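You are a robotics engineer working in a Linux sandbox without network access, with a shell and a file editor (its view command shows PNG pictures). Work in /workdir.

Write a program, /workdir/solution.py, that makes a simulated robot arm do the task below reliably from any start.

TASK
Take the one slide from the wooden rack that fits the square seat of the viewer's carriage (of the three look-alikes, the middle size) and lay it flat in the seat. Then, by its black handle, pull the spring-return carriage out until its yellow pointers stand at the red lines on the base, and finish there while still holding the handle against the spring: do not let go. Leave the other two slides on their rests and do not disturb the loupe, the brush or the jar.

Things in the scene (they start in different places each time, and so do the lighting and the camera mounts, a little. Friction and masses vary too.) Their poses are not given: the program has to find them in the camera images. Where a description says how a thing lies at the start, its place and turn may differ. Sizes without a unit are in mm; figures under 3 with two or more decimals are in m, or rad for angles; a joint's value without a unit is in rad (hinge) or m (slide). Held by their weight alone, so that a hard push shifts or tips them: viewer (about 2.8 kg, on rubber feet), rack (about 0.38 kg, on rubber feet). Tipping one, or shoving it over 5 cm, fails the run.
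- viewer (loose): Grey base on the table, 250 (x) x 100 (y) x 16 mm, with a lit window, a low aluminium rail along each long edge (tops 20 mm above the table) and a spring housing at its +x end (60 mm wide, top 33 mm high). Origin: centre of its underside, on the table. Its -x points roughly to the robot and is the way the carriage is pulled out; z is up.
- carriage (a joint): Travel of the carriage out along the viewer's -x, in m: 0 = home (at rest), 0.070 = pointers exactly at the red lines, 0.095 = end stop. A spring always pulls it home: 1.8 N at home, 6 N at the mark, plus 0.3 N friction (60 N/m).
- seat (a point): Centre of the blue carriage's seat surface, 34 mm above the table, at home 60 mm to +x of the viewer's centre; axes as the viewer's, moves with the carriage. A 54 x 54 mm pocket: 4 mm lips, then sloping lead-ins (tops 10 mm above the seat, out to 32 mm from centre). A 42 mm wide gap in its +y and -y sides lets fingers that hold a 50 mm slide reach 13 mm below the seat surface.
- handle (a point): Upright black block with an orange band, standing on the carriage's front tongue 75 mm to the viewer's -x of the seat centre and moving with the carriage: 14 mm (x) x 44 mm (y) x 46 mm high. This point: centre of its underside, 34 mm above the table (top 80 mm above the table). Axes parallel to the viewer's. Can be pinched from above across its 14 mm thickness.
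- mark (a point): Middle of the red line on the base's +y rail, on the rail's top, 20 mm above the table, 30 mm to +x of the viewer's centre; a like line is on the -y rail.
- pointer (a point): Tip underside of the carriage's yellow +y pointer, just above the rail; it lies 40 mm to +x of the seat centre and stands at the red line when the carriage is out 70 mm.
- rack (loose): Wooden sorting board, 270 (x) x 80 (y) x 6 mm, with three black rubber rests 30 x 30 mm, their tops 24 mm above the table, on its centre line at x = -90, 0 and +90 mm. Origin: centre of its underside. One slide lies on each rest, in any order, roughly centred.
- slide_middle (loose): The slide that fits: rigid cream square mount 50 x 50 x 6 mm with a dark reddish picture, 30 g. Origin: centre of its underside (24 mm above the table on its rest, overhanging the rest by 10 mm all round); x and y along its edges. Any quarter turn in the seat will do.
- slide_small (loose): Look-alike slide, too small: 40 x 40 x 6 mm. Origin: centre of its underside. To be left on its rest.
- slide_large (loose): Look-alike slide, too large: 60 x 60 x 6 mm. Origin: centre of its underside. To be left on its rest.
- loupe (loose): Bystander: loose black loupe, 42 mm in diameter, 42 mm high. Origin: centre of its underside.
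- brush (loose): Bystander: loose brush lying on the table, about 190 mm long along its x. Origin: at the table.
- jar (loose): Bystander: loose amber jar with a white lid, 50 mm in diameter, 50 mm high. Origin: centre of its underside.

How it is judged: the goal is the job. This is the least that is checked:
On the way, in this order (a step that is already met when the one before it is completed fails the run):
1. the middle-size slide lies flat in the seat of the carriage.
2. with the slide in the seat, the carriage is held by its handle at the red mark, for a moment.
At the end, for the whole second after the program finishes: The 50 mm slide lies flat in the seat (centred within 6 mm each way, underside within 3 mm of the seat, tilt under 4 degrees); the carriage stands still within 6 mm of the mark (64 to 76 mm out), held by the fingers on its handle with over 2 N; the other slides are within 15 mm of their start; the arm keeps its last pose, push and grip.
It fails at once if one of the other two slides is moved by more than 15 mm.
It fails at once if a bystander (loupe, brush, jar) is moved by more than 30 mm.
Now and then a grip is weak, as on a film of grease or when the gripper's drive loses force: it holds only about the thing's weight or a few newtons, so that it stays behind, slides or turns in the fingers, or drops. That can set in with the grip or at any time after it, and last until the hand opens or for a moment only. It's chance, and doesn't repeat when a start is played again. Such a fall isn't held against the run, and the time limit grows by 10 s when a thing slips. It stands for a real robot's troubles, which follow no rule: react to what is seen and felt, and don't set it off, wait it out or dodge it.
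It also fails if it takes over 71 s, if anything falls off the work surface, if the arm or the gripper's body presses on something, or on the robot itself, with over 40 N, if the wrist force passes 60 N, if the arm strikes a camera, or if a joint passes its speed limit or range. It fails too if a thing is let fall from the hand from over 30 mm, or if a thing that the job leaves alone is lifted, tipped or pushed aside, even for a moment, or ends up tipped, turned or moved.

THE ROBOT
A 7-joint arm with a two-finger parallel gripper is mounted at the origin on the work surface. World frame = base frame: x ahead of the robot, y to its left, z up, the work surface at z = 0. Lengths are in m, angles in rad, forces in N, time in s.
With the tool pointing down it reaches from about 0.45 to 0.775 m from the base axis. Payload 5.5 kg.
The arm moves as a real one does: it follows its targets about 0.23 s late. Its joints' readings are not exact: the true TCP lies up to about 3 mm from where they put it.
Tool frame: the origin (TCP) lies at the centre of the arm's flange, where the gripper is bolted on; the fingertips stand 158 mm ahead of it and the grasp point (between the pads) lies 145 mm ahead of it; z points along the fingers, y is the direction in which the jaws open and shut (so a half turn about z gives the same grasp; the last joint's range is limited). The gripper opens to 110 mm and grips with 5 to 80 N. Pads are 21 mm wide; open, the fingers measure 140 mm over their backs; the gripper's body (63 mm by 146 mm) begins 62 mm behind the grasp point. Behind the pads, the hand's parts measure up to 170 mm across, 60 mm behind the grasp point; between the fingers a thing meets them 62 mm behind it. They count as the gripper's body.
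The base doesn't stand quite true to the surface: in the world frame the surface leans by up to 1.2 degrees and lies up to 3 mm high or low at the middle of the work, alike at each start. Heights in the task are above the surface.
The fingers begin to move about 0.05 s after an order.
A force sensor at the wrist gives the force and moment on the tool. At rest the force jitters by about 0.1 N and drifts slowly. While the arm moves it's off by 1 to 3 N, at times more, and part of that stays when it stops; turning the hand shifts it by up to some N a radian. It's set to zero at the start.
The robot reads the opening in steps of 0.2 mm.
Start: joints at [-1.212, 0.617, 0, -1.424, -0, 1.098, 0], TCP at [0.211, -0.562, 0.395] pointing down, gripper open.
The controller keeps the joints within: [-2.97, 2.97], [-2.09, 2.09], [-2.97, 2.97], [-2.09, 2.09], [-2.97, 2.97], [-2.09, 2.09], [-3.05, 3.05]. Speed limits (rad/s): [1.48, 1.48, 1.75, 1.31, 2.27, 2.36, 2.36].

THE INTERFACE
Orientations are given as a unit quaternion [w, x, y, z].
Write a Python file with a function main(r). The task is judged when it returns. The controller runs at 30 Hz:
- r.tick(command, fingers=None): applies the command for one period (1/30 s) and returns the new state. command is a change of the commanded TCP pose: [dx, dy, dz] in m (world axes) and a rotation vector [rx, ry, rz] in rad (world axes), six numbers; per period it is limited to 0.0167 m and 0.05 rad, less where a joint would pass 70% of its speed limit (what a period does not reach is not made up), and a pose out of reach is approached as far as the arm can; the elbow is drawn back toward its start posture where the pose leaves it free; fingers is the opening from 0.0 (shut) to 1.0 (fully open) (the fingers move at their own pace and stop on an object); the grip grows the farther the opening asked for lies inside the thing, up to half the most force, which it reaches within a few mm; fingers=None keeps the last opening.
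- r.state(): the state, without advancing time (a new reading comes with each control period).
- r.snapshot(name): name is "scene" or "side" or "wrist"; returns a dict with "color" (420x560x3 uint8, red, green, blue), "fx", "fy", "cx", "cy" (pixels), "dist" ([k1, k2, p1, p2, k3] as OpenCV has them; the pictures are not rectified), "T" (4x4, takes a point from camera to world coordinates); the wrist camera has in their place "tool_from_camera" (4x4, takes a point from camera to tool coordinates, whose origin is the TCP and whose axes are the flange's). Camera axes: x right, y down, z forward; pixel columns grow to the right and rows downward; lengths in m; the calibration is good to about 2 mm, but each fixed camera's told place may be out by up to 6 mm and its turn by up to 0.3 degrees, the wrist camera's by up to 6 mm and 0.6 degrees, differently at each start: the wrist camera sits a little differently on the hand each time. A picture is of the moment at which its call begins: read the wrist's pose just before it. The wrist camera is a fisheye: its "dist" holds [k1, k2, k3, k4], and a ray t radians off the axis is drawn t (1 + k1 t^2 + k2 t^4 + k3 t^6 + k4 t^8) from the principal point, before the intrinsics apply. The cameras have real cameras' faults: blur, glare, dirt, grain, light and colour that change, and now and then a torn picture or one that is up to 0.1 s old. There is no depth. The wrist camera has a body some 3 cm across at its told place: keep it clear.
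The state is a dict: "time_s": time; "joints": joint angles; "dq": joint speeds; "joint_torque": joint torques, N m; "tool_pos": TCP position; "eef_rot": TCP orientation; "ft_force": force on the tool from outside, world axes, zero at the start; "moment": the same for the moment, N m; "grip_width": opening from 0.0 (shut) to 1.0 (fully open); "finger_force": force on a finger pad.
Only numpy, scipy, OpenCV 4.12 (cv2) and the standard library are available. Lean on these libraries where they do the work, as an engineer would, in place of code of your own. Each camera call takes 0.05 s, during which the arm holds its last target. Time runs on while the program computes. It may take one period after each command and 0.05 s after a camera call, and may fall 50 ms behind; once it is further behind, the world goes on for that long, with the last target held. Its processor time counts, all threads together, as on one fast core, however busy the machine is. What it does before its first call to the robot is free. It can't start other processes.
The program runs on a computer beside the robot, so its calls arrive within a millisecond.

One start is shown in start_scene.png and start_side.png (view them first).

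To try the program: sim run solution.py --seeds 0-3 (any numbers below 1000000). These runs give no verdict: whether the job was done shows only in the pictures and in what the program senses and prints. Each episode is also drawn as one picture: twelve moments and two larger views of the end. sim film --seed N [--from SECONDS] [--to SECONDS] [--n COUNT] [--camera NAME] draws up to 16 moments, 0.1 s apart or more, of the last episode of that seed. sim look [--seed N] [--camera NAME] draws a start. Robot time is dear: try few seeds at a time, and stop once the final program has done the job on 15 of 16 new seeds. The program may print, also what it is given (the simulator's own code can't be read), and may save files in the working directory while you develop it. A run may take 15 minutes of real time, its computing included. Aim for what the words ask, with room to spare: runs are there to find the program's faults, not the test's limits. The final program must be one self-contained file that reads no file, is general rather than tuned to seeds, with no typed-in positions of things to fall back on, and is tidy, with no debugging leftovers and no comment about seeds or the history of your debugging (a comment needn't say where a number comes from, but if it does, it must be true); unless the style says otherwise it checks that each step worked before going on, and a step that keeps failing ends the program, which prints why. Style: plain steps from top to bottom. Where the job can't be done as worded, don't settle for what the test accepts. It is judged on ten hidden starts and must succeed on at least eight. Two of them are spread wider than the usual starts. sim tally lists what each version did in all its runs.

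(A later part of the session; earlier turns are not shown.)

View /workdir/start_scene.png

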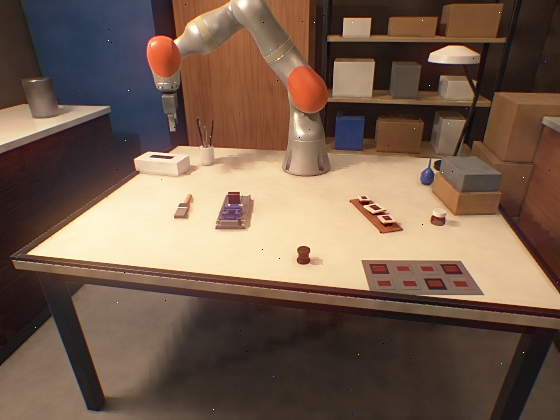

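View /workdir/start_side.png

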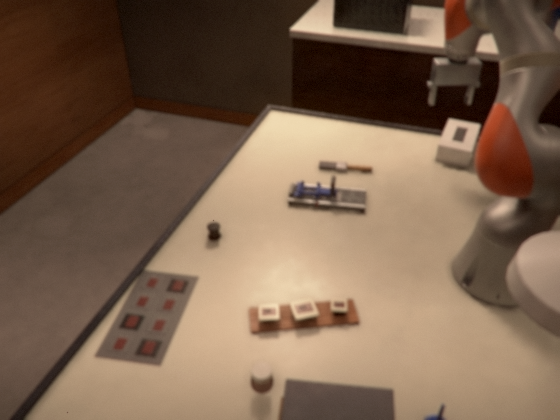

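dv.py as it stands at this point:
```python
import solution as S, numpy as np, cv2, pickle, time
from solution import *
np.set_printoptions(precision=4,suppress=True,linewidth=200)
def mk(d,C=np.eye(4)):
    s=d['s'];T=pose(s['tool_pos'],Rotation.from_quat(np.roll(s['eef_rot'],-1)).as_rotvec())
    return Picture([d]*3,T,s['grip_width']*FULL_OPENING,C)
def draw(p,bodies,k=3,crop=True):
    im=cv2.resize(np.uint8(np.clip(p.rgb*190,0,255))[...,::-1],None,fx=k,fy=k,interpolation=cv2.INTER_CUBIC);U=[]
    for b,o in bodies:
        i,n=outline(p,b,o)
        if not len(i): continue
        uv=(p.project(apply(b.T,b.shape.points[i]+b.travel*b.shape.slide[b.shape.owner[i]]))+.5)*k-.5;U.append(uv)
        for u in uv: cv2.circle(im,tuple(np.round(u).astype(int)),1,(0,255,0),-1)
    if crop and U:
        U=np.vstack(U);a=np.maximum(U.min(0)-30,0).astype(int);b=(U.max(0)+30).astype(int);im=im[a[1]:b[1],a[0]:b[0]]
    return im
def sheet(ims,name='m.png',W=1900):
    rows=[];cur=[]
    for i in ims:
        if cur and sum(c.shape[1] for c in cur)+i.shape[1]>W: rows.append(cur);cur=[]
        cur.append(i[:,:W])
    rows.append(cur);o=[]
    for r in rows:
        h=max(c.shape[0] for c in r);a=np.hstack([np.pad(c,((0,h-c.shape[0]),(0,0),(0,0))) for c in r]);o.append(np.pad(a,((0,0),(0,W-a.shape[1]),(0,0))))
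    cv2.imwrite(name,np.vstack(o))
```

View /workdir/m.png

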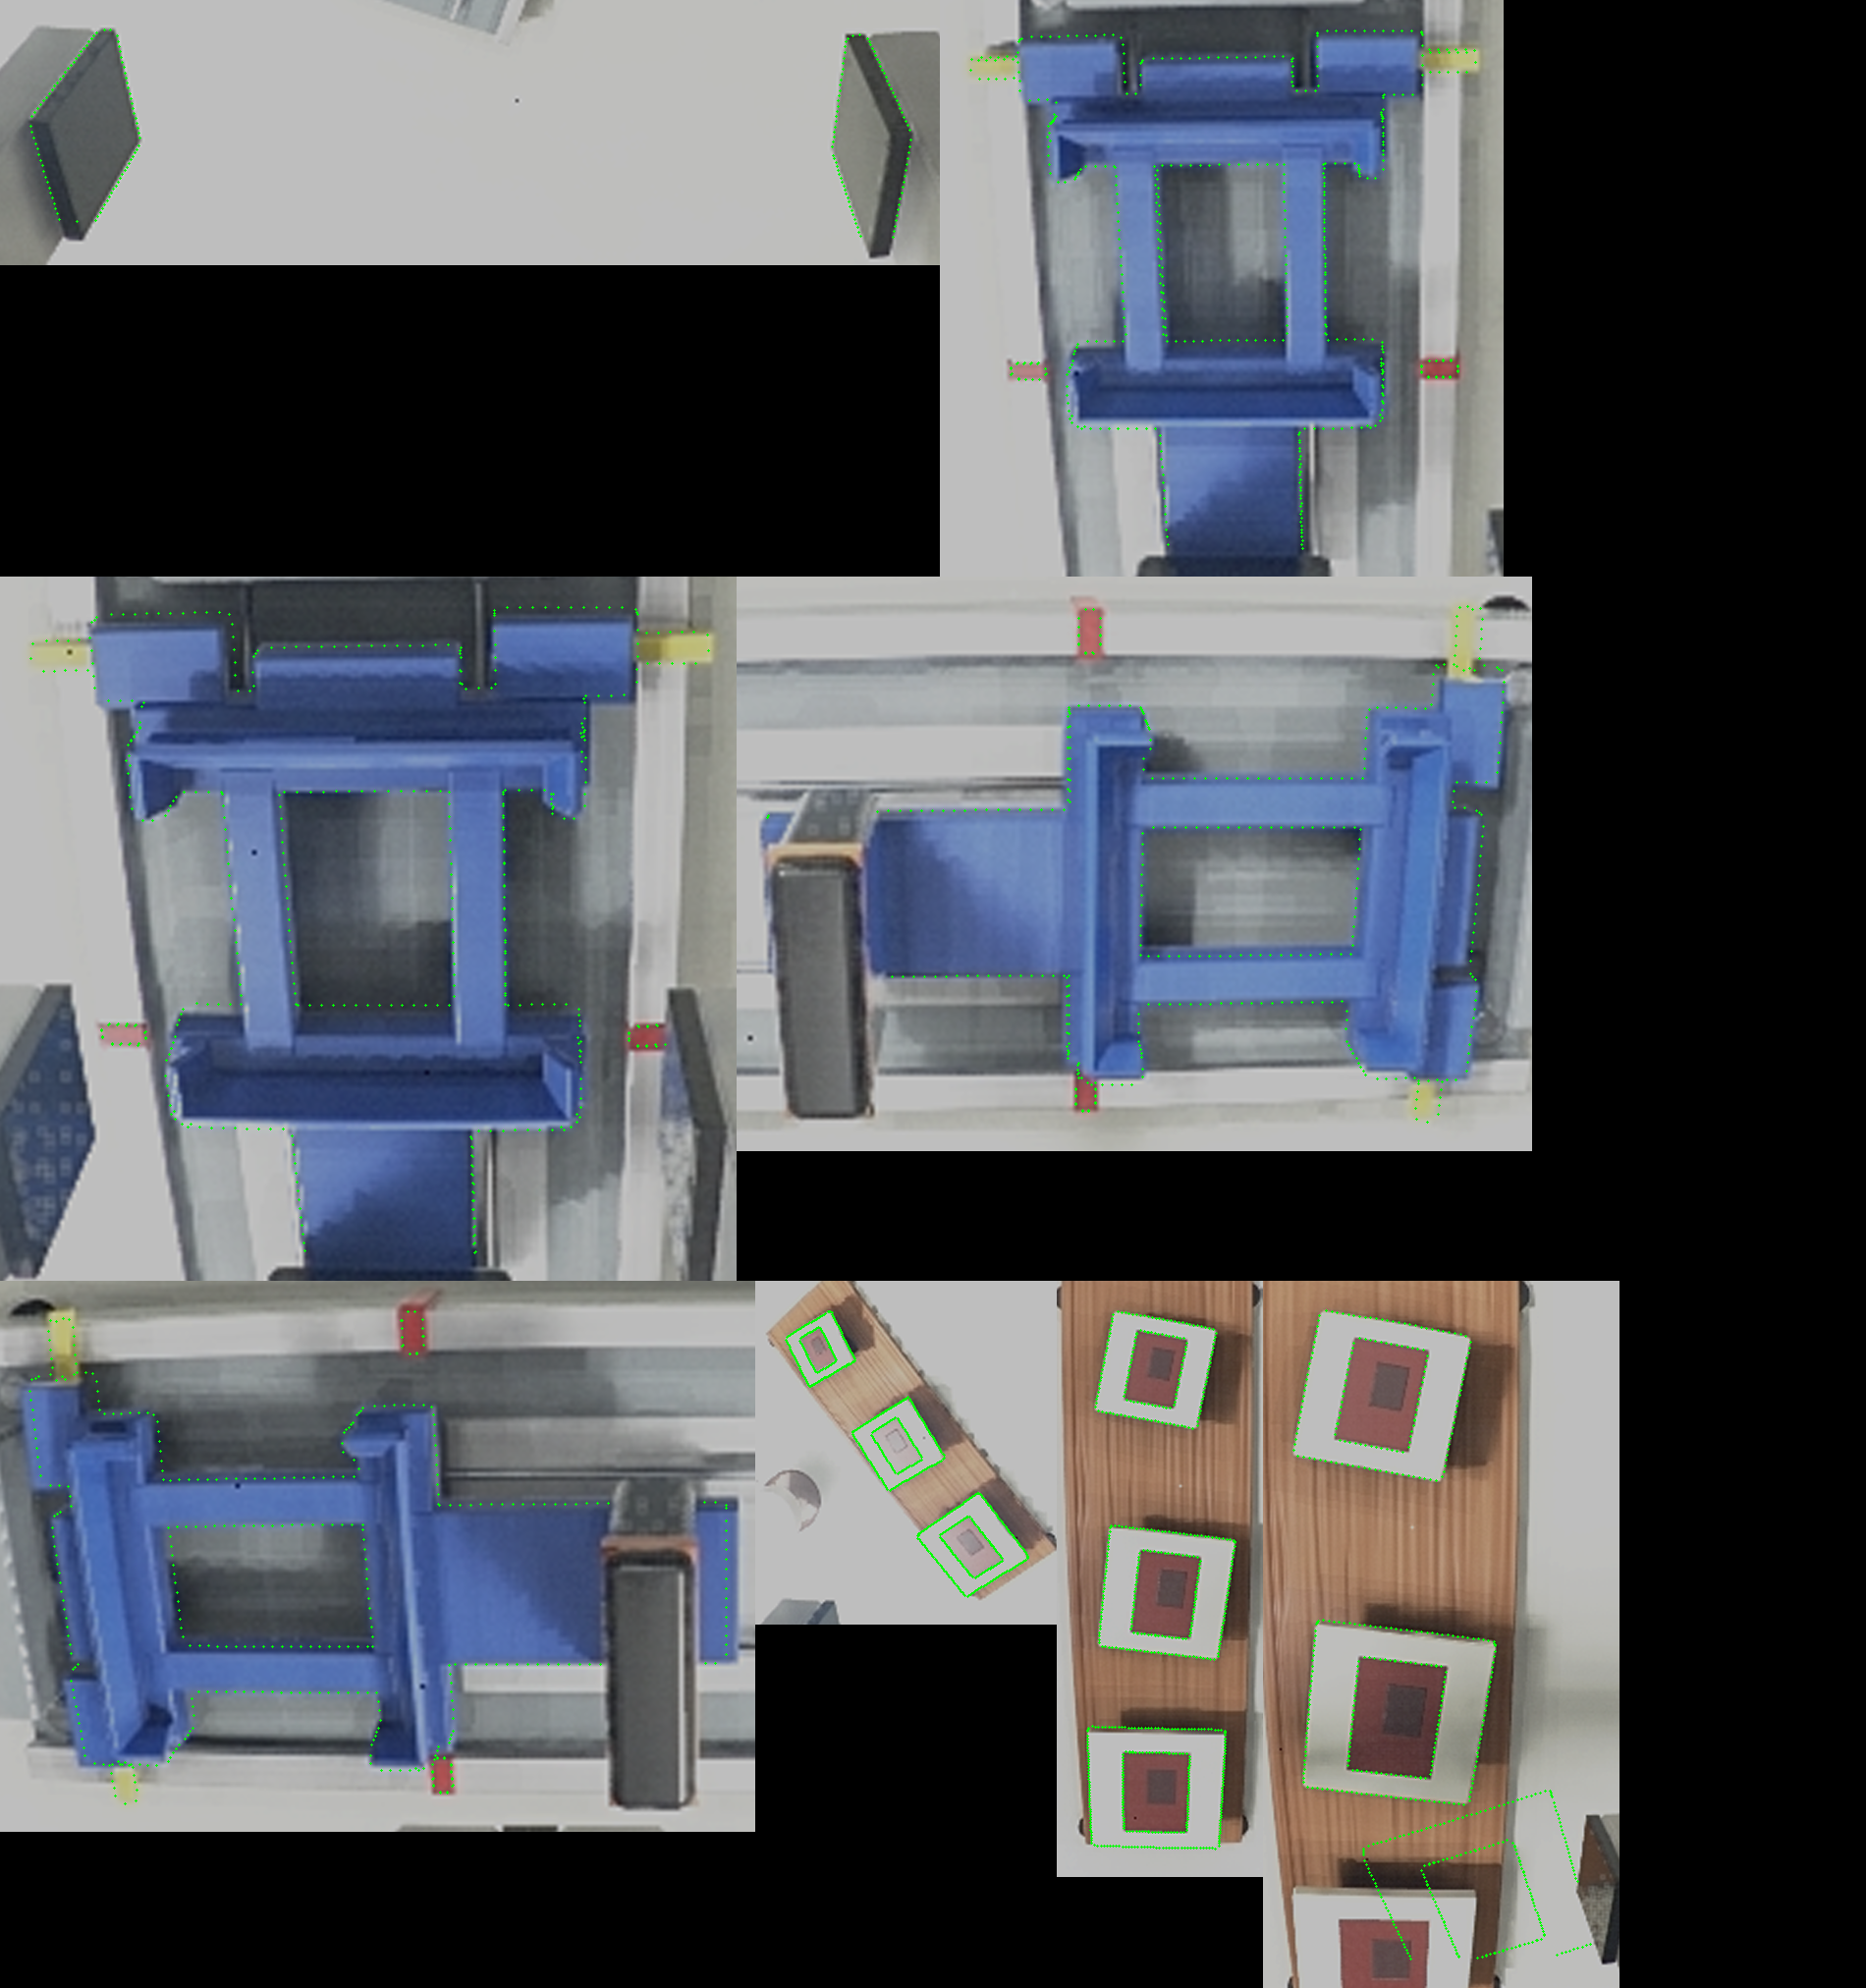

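```bash
cd /workdir; cat > logger.txt <<'E'

import pickle as _pk, time as _tm
_main, _fit, _Pic = main, fit, Picture
_log = dict(pics=[], fits=[], states=[])
class Picture(_Pic):
    def __init__(s, shots, tool, opening, correction):
        super().__init__(shots, tool, opening, correction)
        s.n = len(_log['pics']); _log['pics'].append((shots, tool, opening, correction, _log['states'][-1]['time_s']))
def _name(sh): return 'V' if sh is VIEWER else 'R' if sh is RACK else next((k for k,v in SLIDES.items() if v is sh), 'H')
def _b(b): return (_name(b.shape), b.T, b.travel, b.match)
def fit(picture, guess, spread, others=(), search=10):
    b = _fit(picture, guess, spread, others, search)
    _log['fits'].append((picture.n, _b(guess), spread, [_b(o) for o in others], search, _b(b))); return b
class _R:
    def __init__(s, r): s.r = r; s.last=None
    def state(s): return s.r.state()
    def snapshot(s, n): return s.r.snapshot(n)
    def tick(s, c, f=None):
        f = _inject(s.last, f)
        st = s.r.tick(c, f); s.last=st; _log['states'].append(dict(st, cmd=np.array(c), f=f)); return st
def _inject(st, f): return f
def main(r):
    try: _main(_R(r))
    finally:
        n = 'd/L%d.pkl' % (int(_tm.time()*1000) % 10**8 + np.random.default_rng().integers(1000)); _pk.dump(_log, open(n, 'wb')); print('log', n)
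E
cat > run.sh <<'E'
cat solution.py logger.txt $2 > dev.py; sim run dev.py --seeds $1
E
cat >> dv.py <<'E'
def load(n):
    L=pickle.load(open(n,'rb'));L['P']=[Picture(*p[:4]) for p in L['pics']];return L
def body(t,p): return Body({'V':VIEWER,'R':RACK,'H':p.hand.shape,**SLIDES}[t[0]],*t[1:])
def show(n,name='m.png',k=2,crop=True,sel=None):
    L=load(n);ims=[]
    for i,p in enumerate(L['P']):
        if sel and i not in sel: continue
        bs=[(body(f[5],p),[body(o,p) for o in f[3]]) for f in L['fits'] if f[0]==i]
        im=draw(p,bs,k,crop).copy() if bs else draw(p,[],1).copy();cv2.putText(im,f"{i} {L['pics'][i][4]:.1f}",(3,14),0,.5,(0,0,255));ims.append(im)
    sheet(ims,name)
E
sh run.sh 0-1
```

```text
seed 0: ran (30.73 s, 0.3 s of it while the program computed)
  peaks (forces smoothed over 0.04 s; joint_speed as a share of its limit): {'wrist_N': 20.35, 'joint_speed': 0.5}
  printed:
      2.9 s  finger pads: match 0.98
      3.6 s  viewer from above: score 0.91
      5.4 s  viewer at [ 0.5437 -0.1758 -0.0039]: match 0.75
      8.1 s  rack from above: score 0.84
      9.8 s  slides: heights [0.0206 0.0194 0.0193], matches [1. 1. 1.]
     11.2 s  slide at [0.5465 0.3568 0.0206], tilt 0.4 deg: match 1.00
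     14.5 s  gripped: 49.4 mm, 40 N
     18.9 s  slide in the fingers: 0.2 mm and 1.2 deg from the plan, match 1.00
     18.9 s  viewer at [ 0.5436 -0.1766 -0.0042]: match 0.56
     21.6 s  letting go 0.2 mm above the seat as seen
     23.3 s  slide in the seat: off by [1.3 0.6 0.9] mm, tilt 0.6 deg, match 1.00
     25.6 s  viewer at [ 0.5428 -0.1768 -0.0045]: match 0.66
     27.2 s  handle: 13.9 mm, 40 N
     29.0 s  carriage out 69.1 mm: match 0.53
     29.0 s  slide in the seat: off by [ 1.8 -0.3 -0.4] mm, tilt 1.0 deg, match 1.00
     29.4 s  done: the slide is in the seat and the carriage is held at the mark
    log d/L14961390.pkl
seed 1: ran (29.15 s, 0.17 s of it while the program computed)
  peaks (forces smoothed over 0.04 s; joint_speed as a share of its limit): {'wrist_N': 16.6, 'joint_speed': 0.55}
  printed:
      2.9 s  finger pads: match 0.96
      3.6 s  viewer from above: score 0.91
      5.6 s  viewer at [ 6.032e-01 -3.000e-04 -3.500e-03]: match 0.75
      7.7 s  rack from above: score 0.81
      9.4 s  slides: heights [0.0201 0.0191 0.0192], matches [1. 1. 1.]
     11.0 s  slide at [0.6035 0.1789 0.0202], tilt 0.4 deg: match 1.00
     14.2 s  gripped: 49.4 mm, 40 N
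     17.0 s  slide in the fingers: 2.8 mm and 5.0 deg from the plan, match 1.00
     17.0 s  viewer at [ 0.6034 -0.0007 -0.0035]: match 0.54
     19.6 s  letting go 3.6 mm above the seat as seen
     21.2 s  slide in the seat: off by [ 0.2  1.1 -0.1] mm, tilt 0.2 deg, match 1.00
     23.4 s  viewer at [ 6.024e-01 -6.000e-04 -3.400e-03]: match 0.64
     25.1 s  handle: 13.9 mm, 40 N
     26.9 s  carriage out 69.5 mm: match 0.49
     27.5 s  carriage out 69.7 mm: match 0.53
     27.5 s  slide in the seat: off by [ 1.9 -0.1 -1.1] mm, tilt 0.6 deg, match 1.00
     27.9 s  done: the slide is in the seat and the carriage is held at the mark
    log d/L14960166.pkl
seed 0 drawn, picture: /workdir/pics/film_4_0.png
seed 1 drawn, picture: /workdir/pics/film_4_1.png
2 run
```

View /workdir/pics/film_4_1.png

```bash
cd /workdir; cat > tr.py <<'E'
import sys
from dv import *
L=pickle.load(open(sys.argv[1],'rb'));a,b,k=float(sys.argv[2]),float(sys.argv[3]),int(sys.argv[4])
for s in L['states'][::k]:
    if a<s['time_s']<b: print(f"{s['time_s']:.2f}",(s['tool_pos']*1000-[0,0,158]).round(1),(s['cmd'][:3]*1000).round(1),s['ft_force'].round(1),round(s['grip_width']*110.5,1),round(s['finger_force'],1))
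E
python3 tr.py d/L14960166.pkl 12.5 20.2 2; python3 -c "
from dv import *
show('d/L14960166.pkl',k=3,sel=[2,5,6,7,8,9])"
```

View /workdir/m.png

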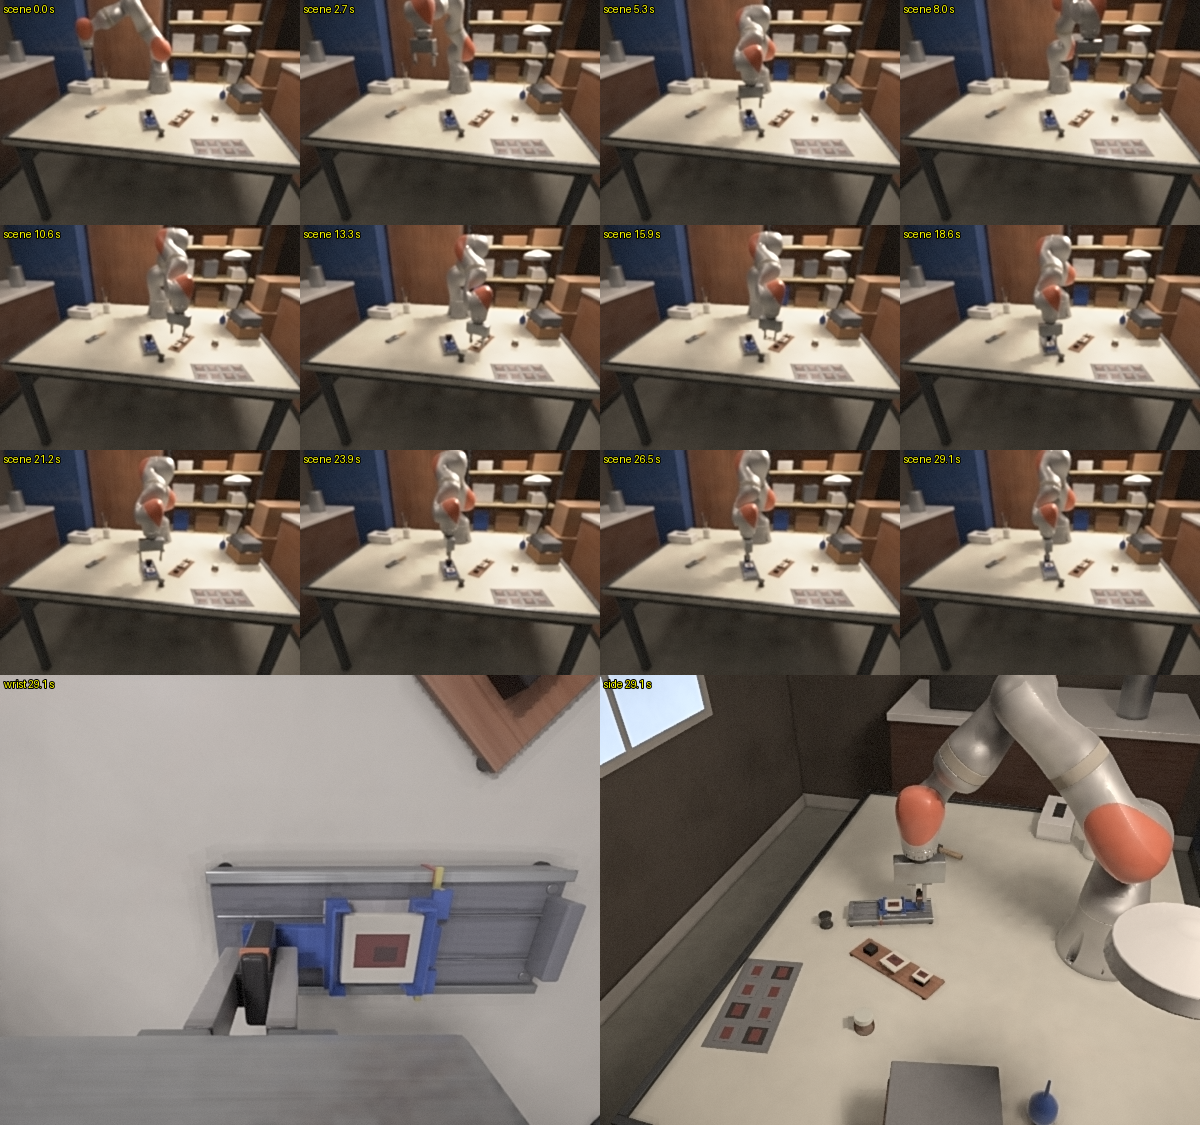

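```text
12.57 [603.6 178.9  33.5] [0. 0. 0.] [ 0.6  0.7 -0. ] 70.1 0.0
12.63 [603.5 178.9  32.1] [0. 0. 0.] [0.3 0.8 0.4] 70.1 0.0
12.70 [603.5 178.9  31.3] [0. 0. 0.] [0.3 0.8 0.6] 70.1 0.0
12.77 [603.5 178.9  30.8] [0. 0. 0.] [0.1 0.6 0.4] 70.1 0.0
12.83 [603.5 178.9  30.6] [0. 0. 0.] [0.3 0.7 0.1] 70.1 0.0
12.90 [603.5 178.9  30.4] [0. 0. 0.] [0.6 1.  0.3] 70.1 0.0
12.97 [603.5 178.9  30.3] [ 0.   0.  -0.5] [0.4 0.9 0.2] 70.1 0.0
13.03 [603.5 178.9  30.2] [ 0.   0.  -0.9] [0.4 0.9 0.5] 70.1 0.0
13.10 [603.6 178.9  29.7] [ 0.   0.  -1.3] [0.4 0.8 0.5] 70.1 0.0
13.17 [603.6 178.9  28.8] [ 0.   0.  -1.5] [0.3 1.2 0.9] 70.1 0.0
13.23 [603.6 178.9  27.2] [ 0.   0.  -1.5] [0.7 0.7 0.6] 70.1 0.0
13.30 [603.6 178.9  25.2] [ 0.   0.  -1.4] [0.6 1.2 0.7] 70.1 0.0
13.37 [603.6 178.9  22.8] [ 0.   0.  -1.1] [0.7 0.9 0.6] 70.1 0.0
13.43 [603.6 178.9  20.3] [ 0.   0.  -0.7] [0.3 0.8 0.1] 70.1 0.0
13.50 [603.6 178.9  17.9] [ 0.   0.  -0.2] [0.1 0.8 0. ] 70.1 0.0
13.57 [603.5 178.9  15.9] [0. 0. 0.] [0.5 0.5 0.1] 70.1 0.0
13.63 [603.5 178.9  14.5] [0. 0. 0.] [ 0.4  0.4 -0.4] 70.1 0.0
13.70 [603.5 178.9  13.6] [0. 0. 0.] [ 0.3  0.6 -0.5] 70.1 0.0
13.77 [603.5 178.9  13. ] [0. 0. 0.] [ 0.6  0.8 -0.1] 70.1 0.0
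13.83 [603.5 178.9  12.7] [0. 0. 0.] [ 0.7  0.5 -0.2] 70.1 0.0
13.90 [603.5 178.9  12.5] [0. 0. 0.] [ 0.5  0.9 -0.1] 70.1 0.0
13.97 [603.5 178.9  12.3] [0. 0. 0.] [ 0.2  0.7 -0.4] 70.1 0.0
14.03 [603.5 178.9  12.3] [0. 0. 0.] [ 0.6  1.1 -0.2] 61.0 0.0
14.10 [603.5 178.9  12.2] [0. 0. 0.] [-0.1  1.   0.8] 49.4 40.0
14.17 [603.5 178.9  12.2] [0. 0. 0.] [0.2 0.6 1.2] 49.4 40.0
14.23 [603.5 178.9  12.2] [0.  0.  0.6] [0.  0.7 1.4] 49.4 40.0
14.30 [603.5 178.9  12.3] [0.  0.  2.5] [ 0.5  0.8 -0.8] 49.4 40.0
14.37 [603.5 178.9  13. ] [0.  0.  3.8] [ 0.2  0.7 -1.3] 49.4 40.0
14.43 [603.5 178.9  15.3] [0.  0.  4.5] [ 0.3  1.  -1.8] 49.4 40.0
14.50 [603.5 178.9  19.5] [0.  0.  4.7] [-0.   1.5 -2.3] 49.4 40.0
14.57 [603.5 178.9  25.4] [0.  0.  4.3] [-0.1  1.  -1.5] 49.4 40.0
14.63 [603.6 178.9  32.6] [0.  0.  3.2] [ 0.7  0.8 -0.7] 49.4 40.0
14.70 [603.7 178.9  40.1] [0.  0.  1.6] [ 1.1  0.6 -0.2] 49.4 40.0
14.77 [603.7 178.9  47.2] [0. 0. 0.] [0.8 0.9 0.1] 49.4 40.0
14.83 [603.7 178.9  52.8] [0. 0. 0.] [0.6 0.8 0.7] 49.4 40.0
14.90 [603.7 178.9  56.6] [0. 0. 0.] [0.5 0.6 0.4] 49.4 40.0
14.97 [603.7 178.9  59. ] [0. 0. 0.] [0.2 0.5 0.3] 49.4 40.0
15.03 [603.6 178.9  60.4] [0. 0. 0.] [0.5 0.2 0.2] 49.4 40.0
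15.10 [603.6 178.9  61.3] [0. 0. 0.] [ 0.4  0.1 -0. ] 49.4 40.0
15.17 [603.6 178.9  61.8] [0. 0. 0.] [ 0.2  0.5 -0.2] 49.4 40.0
15.23 [603.6 178.9  62.1] [0. 0. 0.] [ 0.2  0.6 -0.1] 49.4 40.0
15.30 [603.5 178.9  62.2] [0. 0. 0.] [ 0.1  0.6 -0.6] 49.4 40.0
15.37 [603.5 178.9  62.3] [ 0.2 -0.5  0. ] [ 0.4  0.3 -0.2] 49.4 40.0
15.43 [603.6 178.9  62.4] [ 1.1 -2.1  0. ] [ 0.3  0.7 -0. ] 49.4 40.0
15.50 [603.9 178.2  62.4] [ 1.8 -3.6  0. ] [ 0.2  1.2 -0.6] 49.4 40.0
15.57 [604.9 176.2  62.4] [ 2.3 -4.9  0. ] [-0.4  1.8 -0.6] 49.4 40.0
15.63 [606.9 172.3  62.5] [ 2.7 -5.9  0. ] [-0.6  1.7 -0.7] 49.4 40.0
15.70 [609.9 166.3  62.4] [ 2.9 -6.8  0. ] [-0.5  1.1 -1.3] 49.4 40.0
15.77 [613.8 158.1  62.4] [ 2.9 -7.4  0. ] [ 0.2  2.7 -1.9] 49.4 40.0
15.83 [618.5 147.9  62.4] [ 2.9 -7.7  0. ] [ 0.3  1.3 -0.6] 49.4 40.0
15.90 [623.6 136.1  62.4] [ 2.7 -7.8  0. ] [ 0.5  1.5 -1.5] 49.4 40.0
15.97 [629.  122.9  62.4] [ 2.4 -7.7  0. ] [0.2 0.9 0.6] 49.4 40.0
16.03 [634.4 108.8  62.4] [ 2.1 -7.2  0. ] [-0.2  0.8 -0.5] 49.4 40.0
16.10 [639.6  94.2  62.3] [ 1.7 -6.5  0. ] [-0.5  0.2 -1. ] 49.4 40.0
16.17 [644.4  79.7  62.3] [ 1.3 -5.4  0. ] [0.2 2.3 0.2] 49.4 40.0
16.23 [648.6  65.8  62.4] [ 0.9 -4.1  0. ] [ 0.4  1.4 -0.7] 49.4 40.0
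16.30 [652.1  53.   62.4] [ 0.5 -2.5  0. ] [ 0.8  1.3 -0.2] 49.4 40.0
16.37 [655.   42.   62.4] [ 0.1 -0.5  0. ] [ 0.4  0.  -0.5] 49.4 40.0
16.43 [657.1  33.3  62.4] [0. 0. 0.] [ 0.8 -0.  -0.1] 49.4 40.0
16.50 [658.5  27.2  62.4] [0. 0. 0.] [ 0.3 -0.1 -0.5] 49.4 40.0
16.57 [659.3  23.4  62.4] [0. 0. 0.] [-0.   0.6 -0.6] 49.4 40.0
16.63 [659.8  21.1  62.4] [0. 0. 0.] [ 0.5  1.  -0.5] 49.4 40.0
16.70 [660.1  19.7  62.5] [0. 0. 0.] [ 0.1  1.1 -0.3] 49.4 40.0
16.77 [660.3  19.   62.5] [0. 0. 0.] [ 0.2  1.1 -0.2] 49.4 40.0
16.83 [660.4  18.4  62.5] [0. 0. 0.] [ 0.3  1.2 -0.8] 49.4 40.0
16.90 [660.5  18.1  62.5] [0. 0. 0.] [ 0.5  1.3 -0.4] 49.4 40.0
16.97 [660.5  18.   62.5] [0. 0. 0.] [ 0.3  1.1 -0.2] 49.4 40.0
17.18 [660.5  17.8  62.5] [-0.9 -0.5 -1. ] [ 0.   1.4 -0.3] 49.4 40.0
17.25 [660.4  17.7  62.3] [-1.7 -0.9 -1.8] [ 0.5  1.5 -0. ] 49.4 40.0
17.32 [659.6  17.3  61.3] [-1.8 -0.9 -2. ] [0.9 1.5 0. ] 49.4 40.0
17.38 [658.   16.5  59.5] [-1.4 -0.7 -1.5] [ 0.5  1.5 -0.7] 49.4 40.0
17.45 [655.7  15.3  56.9] [-0.3 -0.2 -0.4] [0.3 1.6 0.4] 49.4 40.0
17.52 [653.4  14.   54.3] [ 0.   0.  -1.4] [ 0.5  1.2 -0.7] 49.4 40.0
17.58 [651.6  13.   52. ] [ 0.   0.  -2.4] [ 0.1  1.2 -0.2] 49.4 40.0
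17.65 [650.4  12.3  49.5] [ 0.   0.  -2.7] [-0.3  0.8  0.1] 49.4 40.0
17.72 [649.6  11.9  46.3] [ 0.  0. -2.] [ 0.5  1.9 -0. ] 49.4 40.0
17.78 [649.1  11.8  42.4] [ 0.   0.  -0.5] [ 0.3  1.6 -0.2] 49.4 40.0
17.85 [648.8  11.6  38.7] [0. 0. 0.] [ 0.7  1.4 -0.5] 49.4 40.0
17.92 [648.6  11.5  35.8] [0. 0. 0.] [ 0.7  1.5 -0.7] 49.4 40.0
17.98 [648.5  11.4  33.8] [0. 0. 0.] [ 0.1  1.3 -0.8] 49.4 40.0
18.05 [648.4  11.4  32.7] [0. 0. 0.] [ 0.3  1.4 -0.3] 49.4 40.0
18.12 [648.4  11.4  31.9] [0. 0. 0.] [ 0.5  1.1 -0.3] 49.4 40.0
18.18 [648.4  11.4  31.5] [0. 0. 0.] [0.2 1.3 0.1] 49.4 40.0
18.25 [648.4  11.4  31.3] [0. 0. 0.] [0.5 1.  0. ] 49.4 40.0
18.32 [648.4  11.4  31.1] [0. 0. 0.] [ 0.2  1.2 -0.3] 49.4 40.0
18.38 [648.4  11.4  31. ] [ 0.   0.  -0.1] [0.1 1.4 0. ] 49.4 40.0
18.45 [648.4  11.4  31. ] [ 0.   0.  -0.2] [-0.1  1.3 -0. ] 49.4 40.0
18.52 [648.4  11.4  30.8] [ 0.   0.  -0.3] [0.3 1.1 0.1] 49.4 40.0
18.58 [648.4  11.4  30.6] [ 0.   0.  -0.4] [0.3 1.1 0.1] 49.4 40.0
18.65 [648.4  11.4  30.3] [ 0.   0.  -0.5] [ 0.2  1.3 -0.1] 49.4 40.0
18.72 [648.4  11.4  29.7] [ 0.   0.  -0.5] [ 0.3  1.1 -0. ] 49.4 40.0
18.78 [648.4  11.4  29.1] [ 0.   0.  -0.5] [-0.1  1.3  0. ] 49.4 40.0
18.85 [648.4  11.4  28.3] [ 0.   0.  -0.6] [0.7 1.5 0.1] 49.4 40.0
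18.92 [648.4  11.4  27.4] [ 0.   0.  -0.6] [ 0.2  0.9 -0.1] 49.4 40.0
18.98 [648.4  11.4  26.4] [ 0.   0.  -0.6] [ 0.1  1.2 -0.2] 49.4 40.0
19.05 [648.4  11.4  25.3] [ 0.   0.  -0.6] [ 0.3  1.4 -0.3] 49.4 40.0
19.12 [648.4  11.4  24.2] [ 0.   0.  -0.5] [ 0.   1.  -0.5] 49.4 40.0
19.18 [648.4  11.4  23.1] [ 0.   0.  -0.5] [-0.3  0.8  1. ] 49.4 40.0
19.25 [648.5  11.4  22.2] [0.  0.  3.5] [-2.   1.3 13.8] 49.4 40.0
19.32 [648.5  11.4  21.9] [0. 0. 0.] [-3.4  1.5 17.6] 49.4 40.0
19.38 [648.5  11.4  22.1] [0. 0. 0.] [-2.1  0.8 14. ] 49.4 40.0
19.45 [648.6  11.4  22.3] [0. 0. 0.] [-1.3  0.5 10.5] 49.4 40.0
19.52 [648.5  11.4  22.5] [0. 0. 0.] [-0.7  0.7  7.9] 49.4 40.0
19.58 [648.5  11.4  22.6] [0. 0. 0.] [-0.3  0.7  6.5] 49.4 40.0
19.65 [648.4  11.4  22.6] [0. 0. 0.] [ 0.3  1.1 -0. ] 58.6 0.0
19.72 [648.4  11.4  22.5] [0. 0. 0.] [0.1 1.2 0.2] 67.2 0.0
19.78 [648.4  11.4  22.6] [0. 0. 0.] [0.2 1.  0.3] 69.4 0.0
19.85 [648.4  11.4  22.6] [0. 0. 0.] [0.2 1.1 0.2] 69.8 0.0
19.92 [648.4  11.4  22.6] [0. 0. 0.] [0.3 1.1 0.2] 69.8 0.0
19.98 [648.4  11.4  22.6] [0. 0. 3.] [0.2 1.3 0. ] 70.1 0.0
20.05 [648.4  11.4  23.2] [0.  0.  5.3] [-0.1  1.2 -1.1] 70.1 0.0
20.12 [648.3  11.4  25.8] [0.  0.  5.8] [-0.3  1.6 -1.5] 70.1 0.0
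20.18 [648.3  11.4  31. ] [0.  0.  4.4] [ 0.1  1.3 -0.8] 70.1 0.0
```

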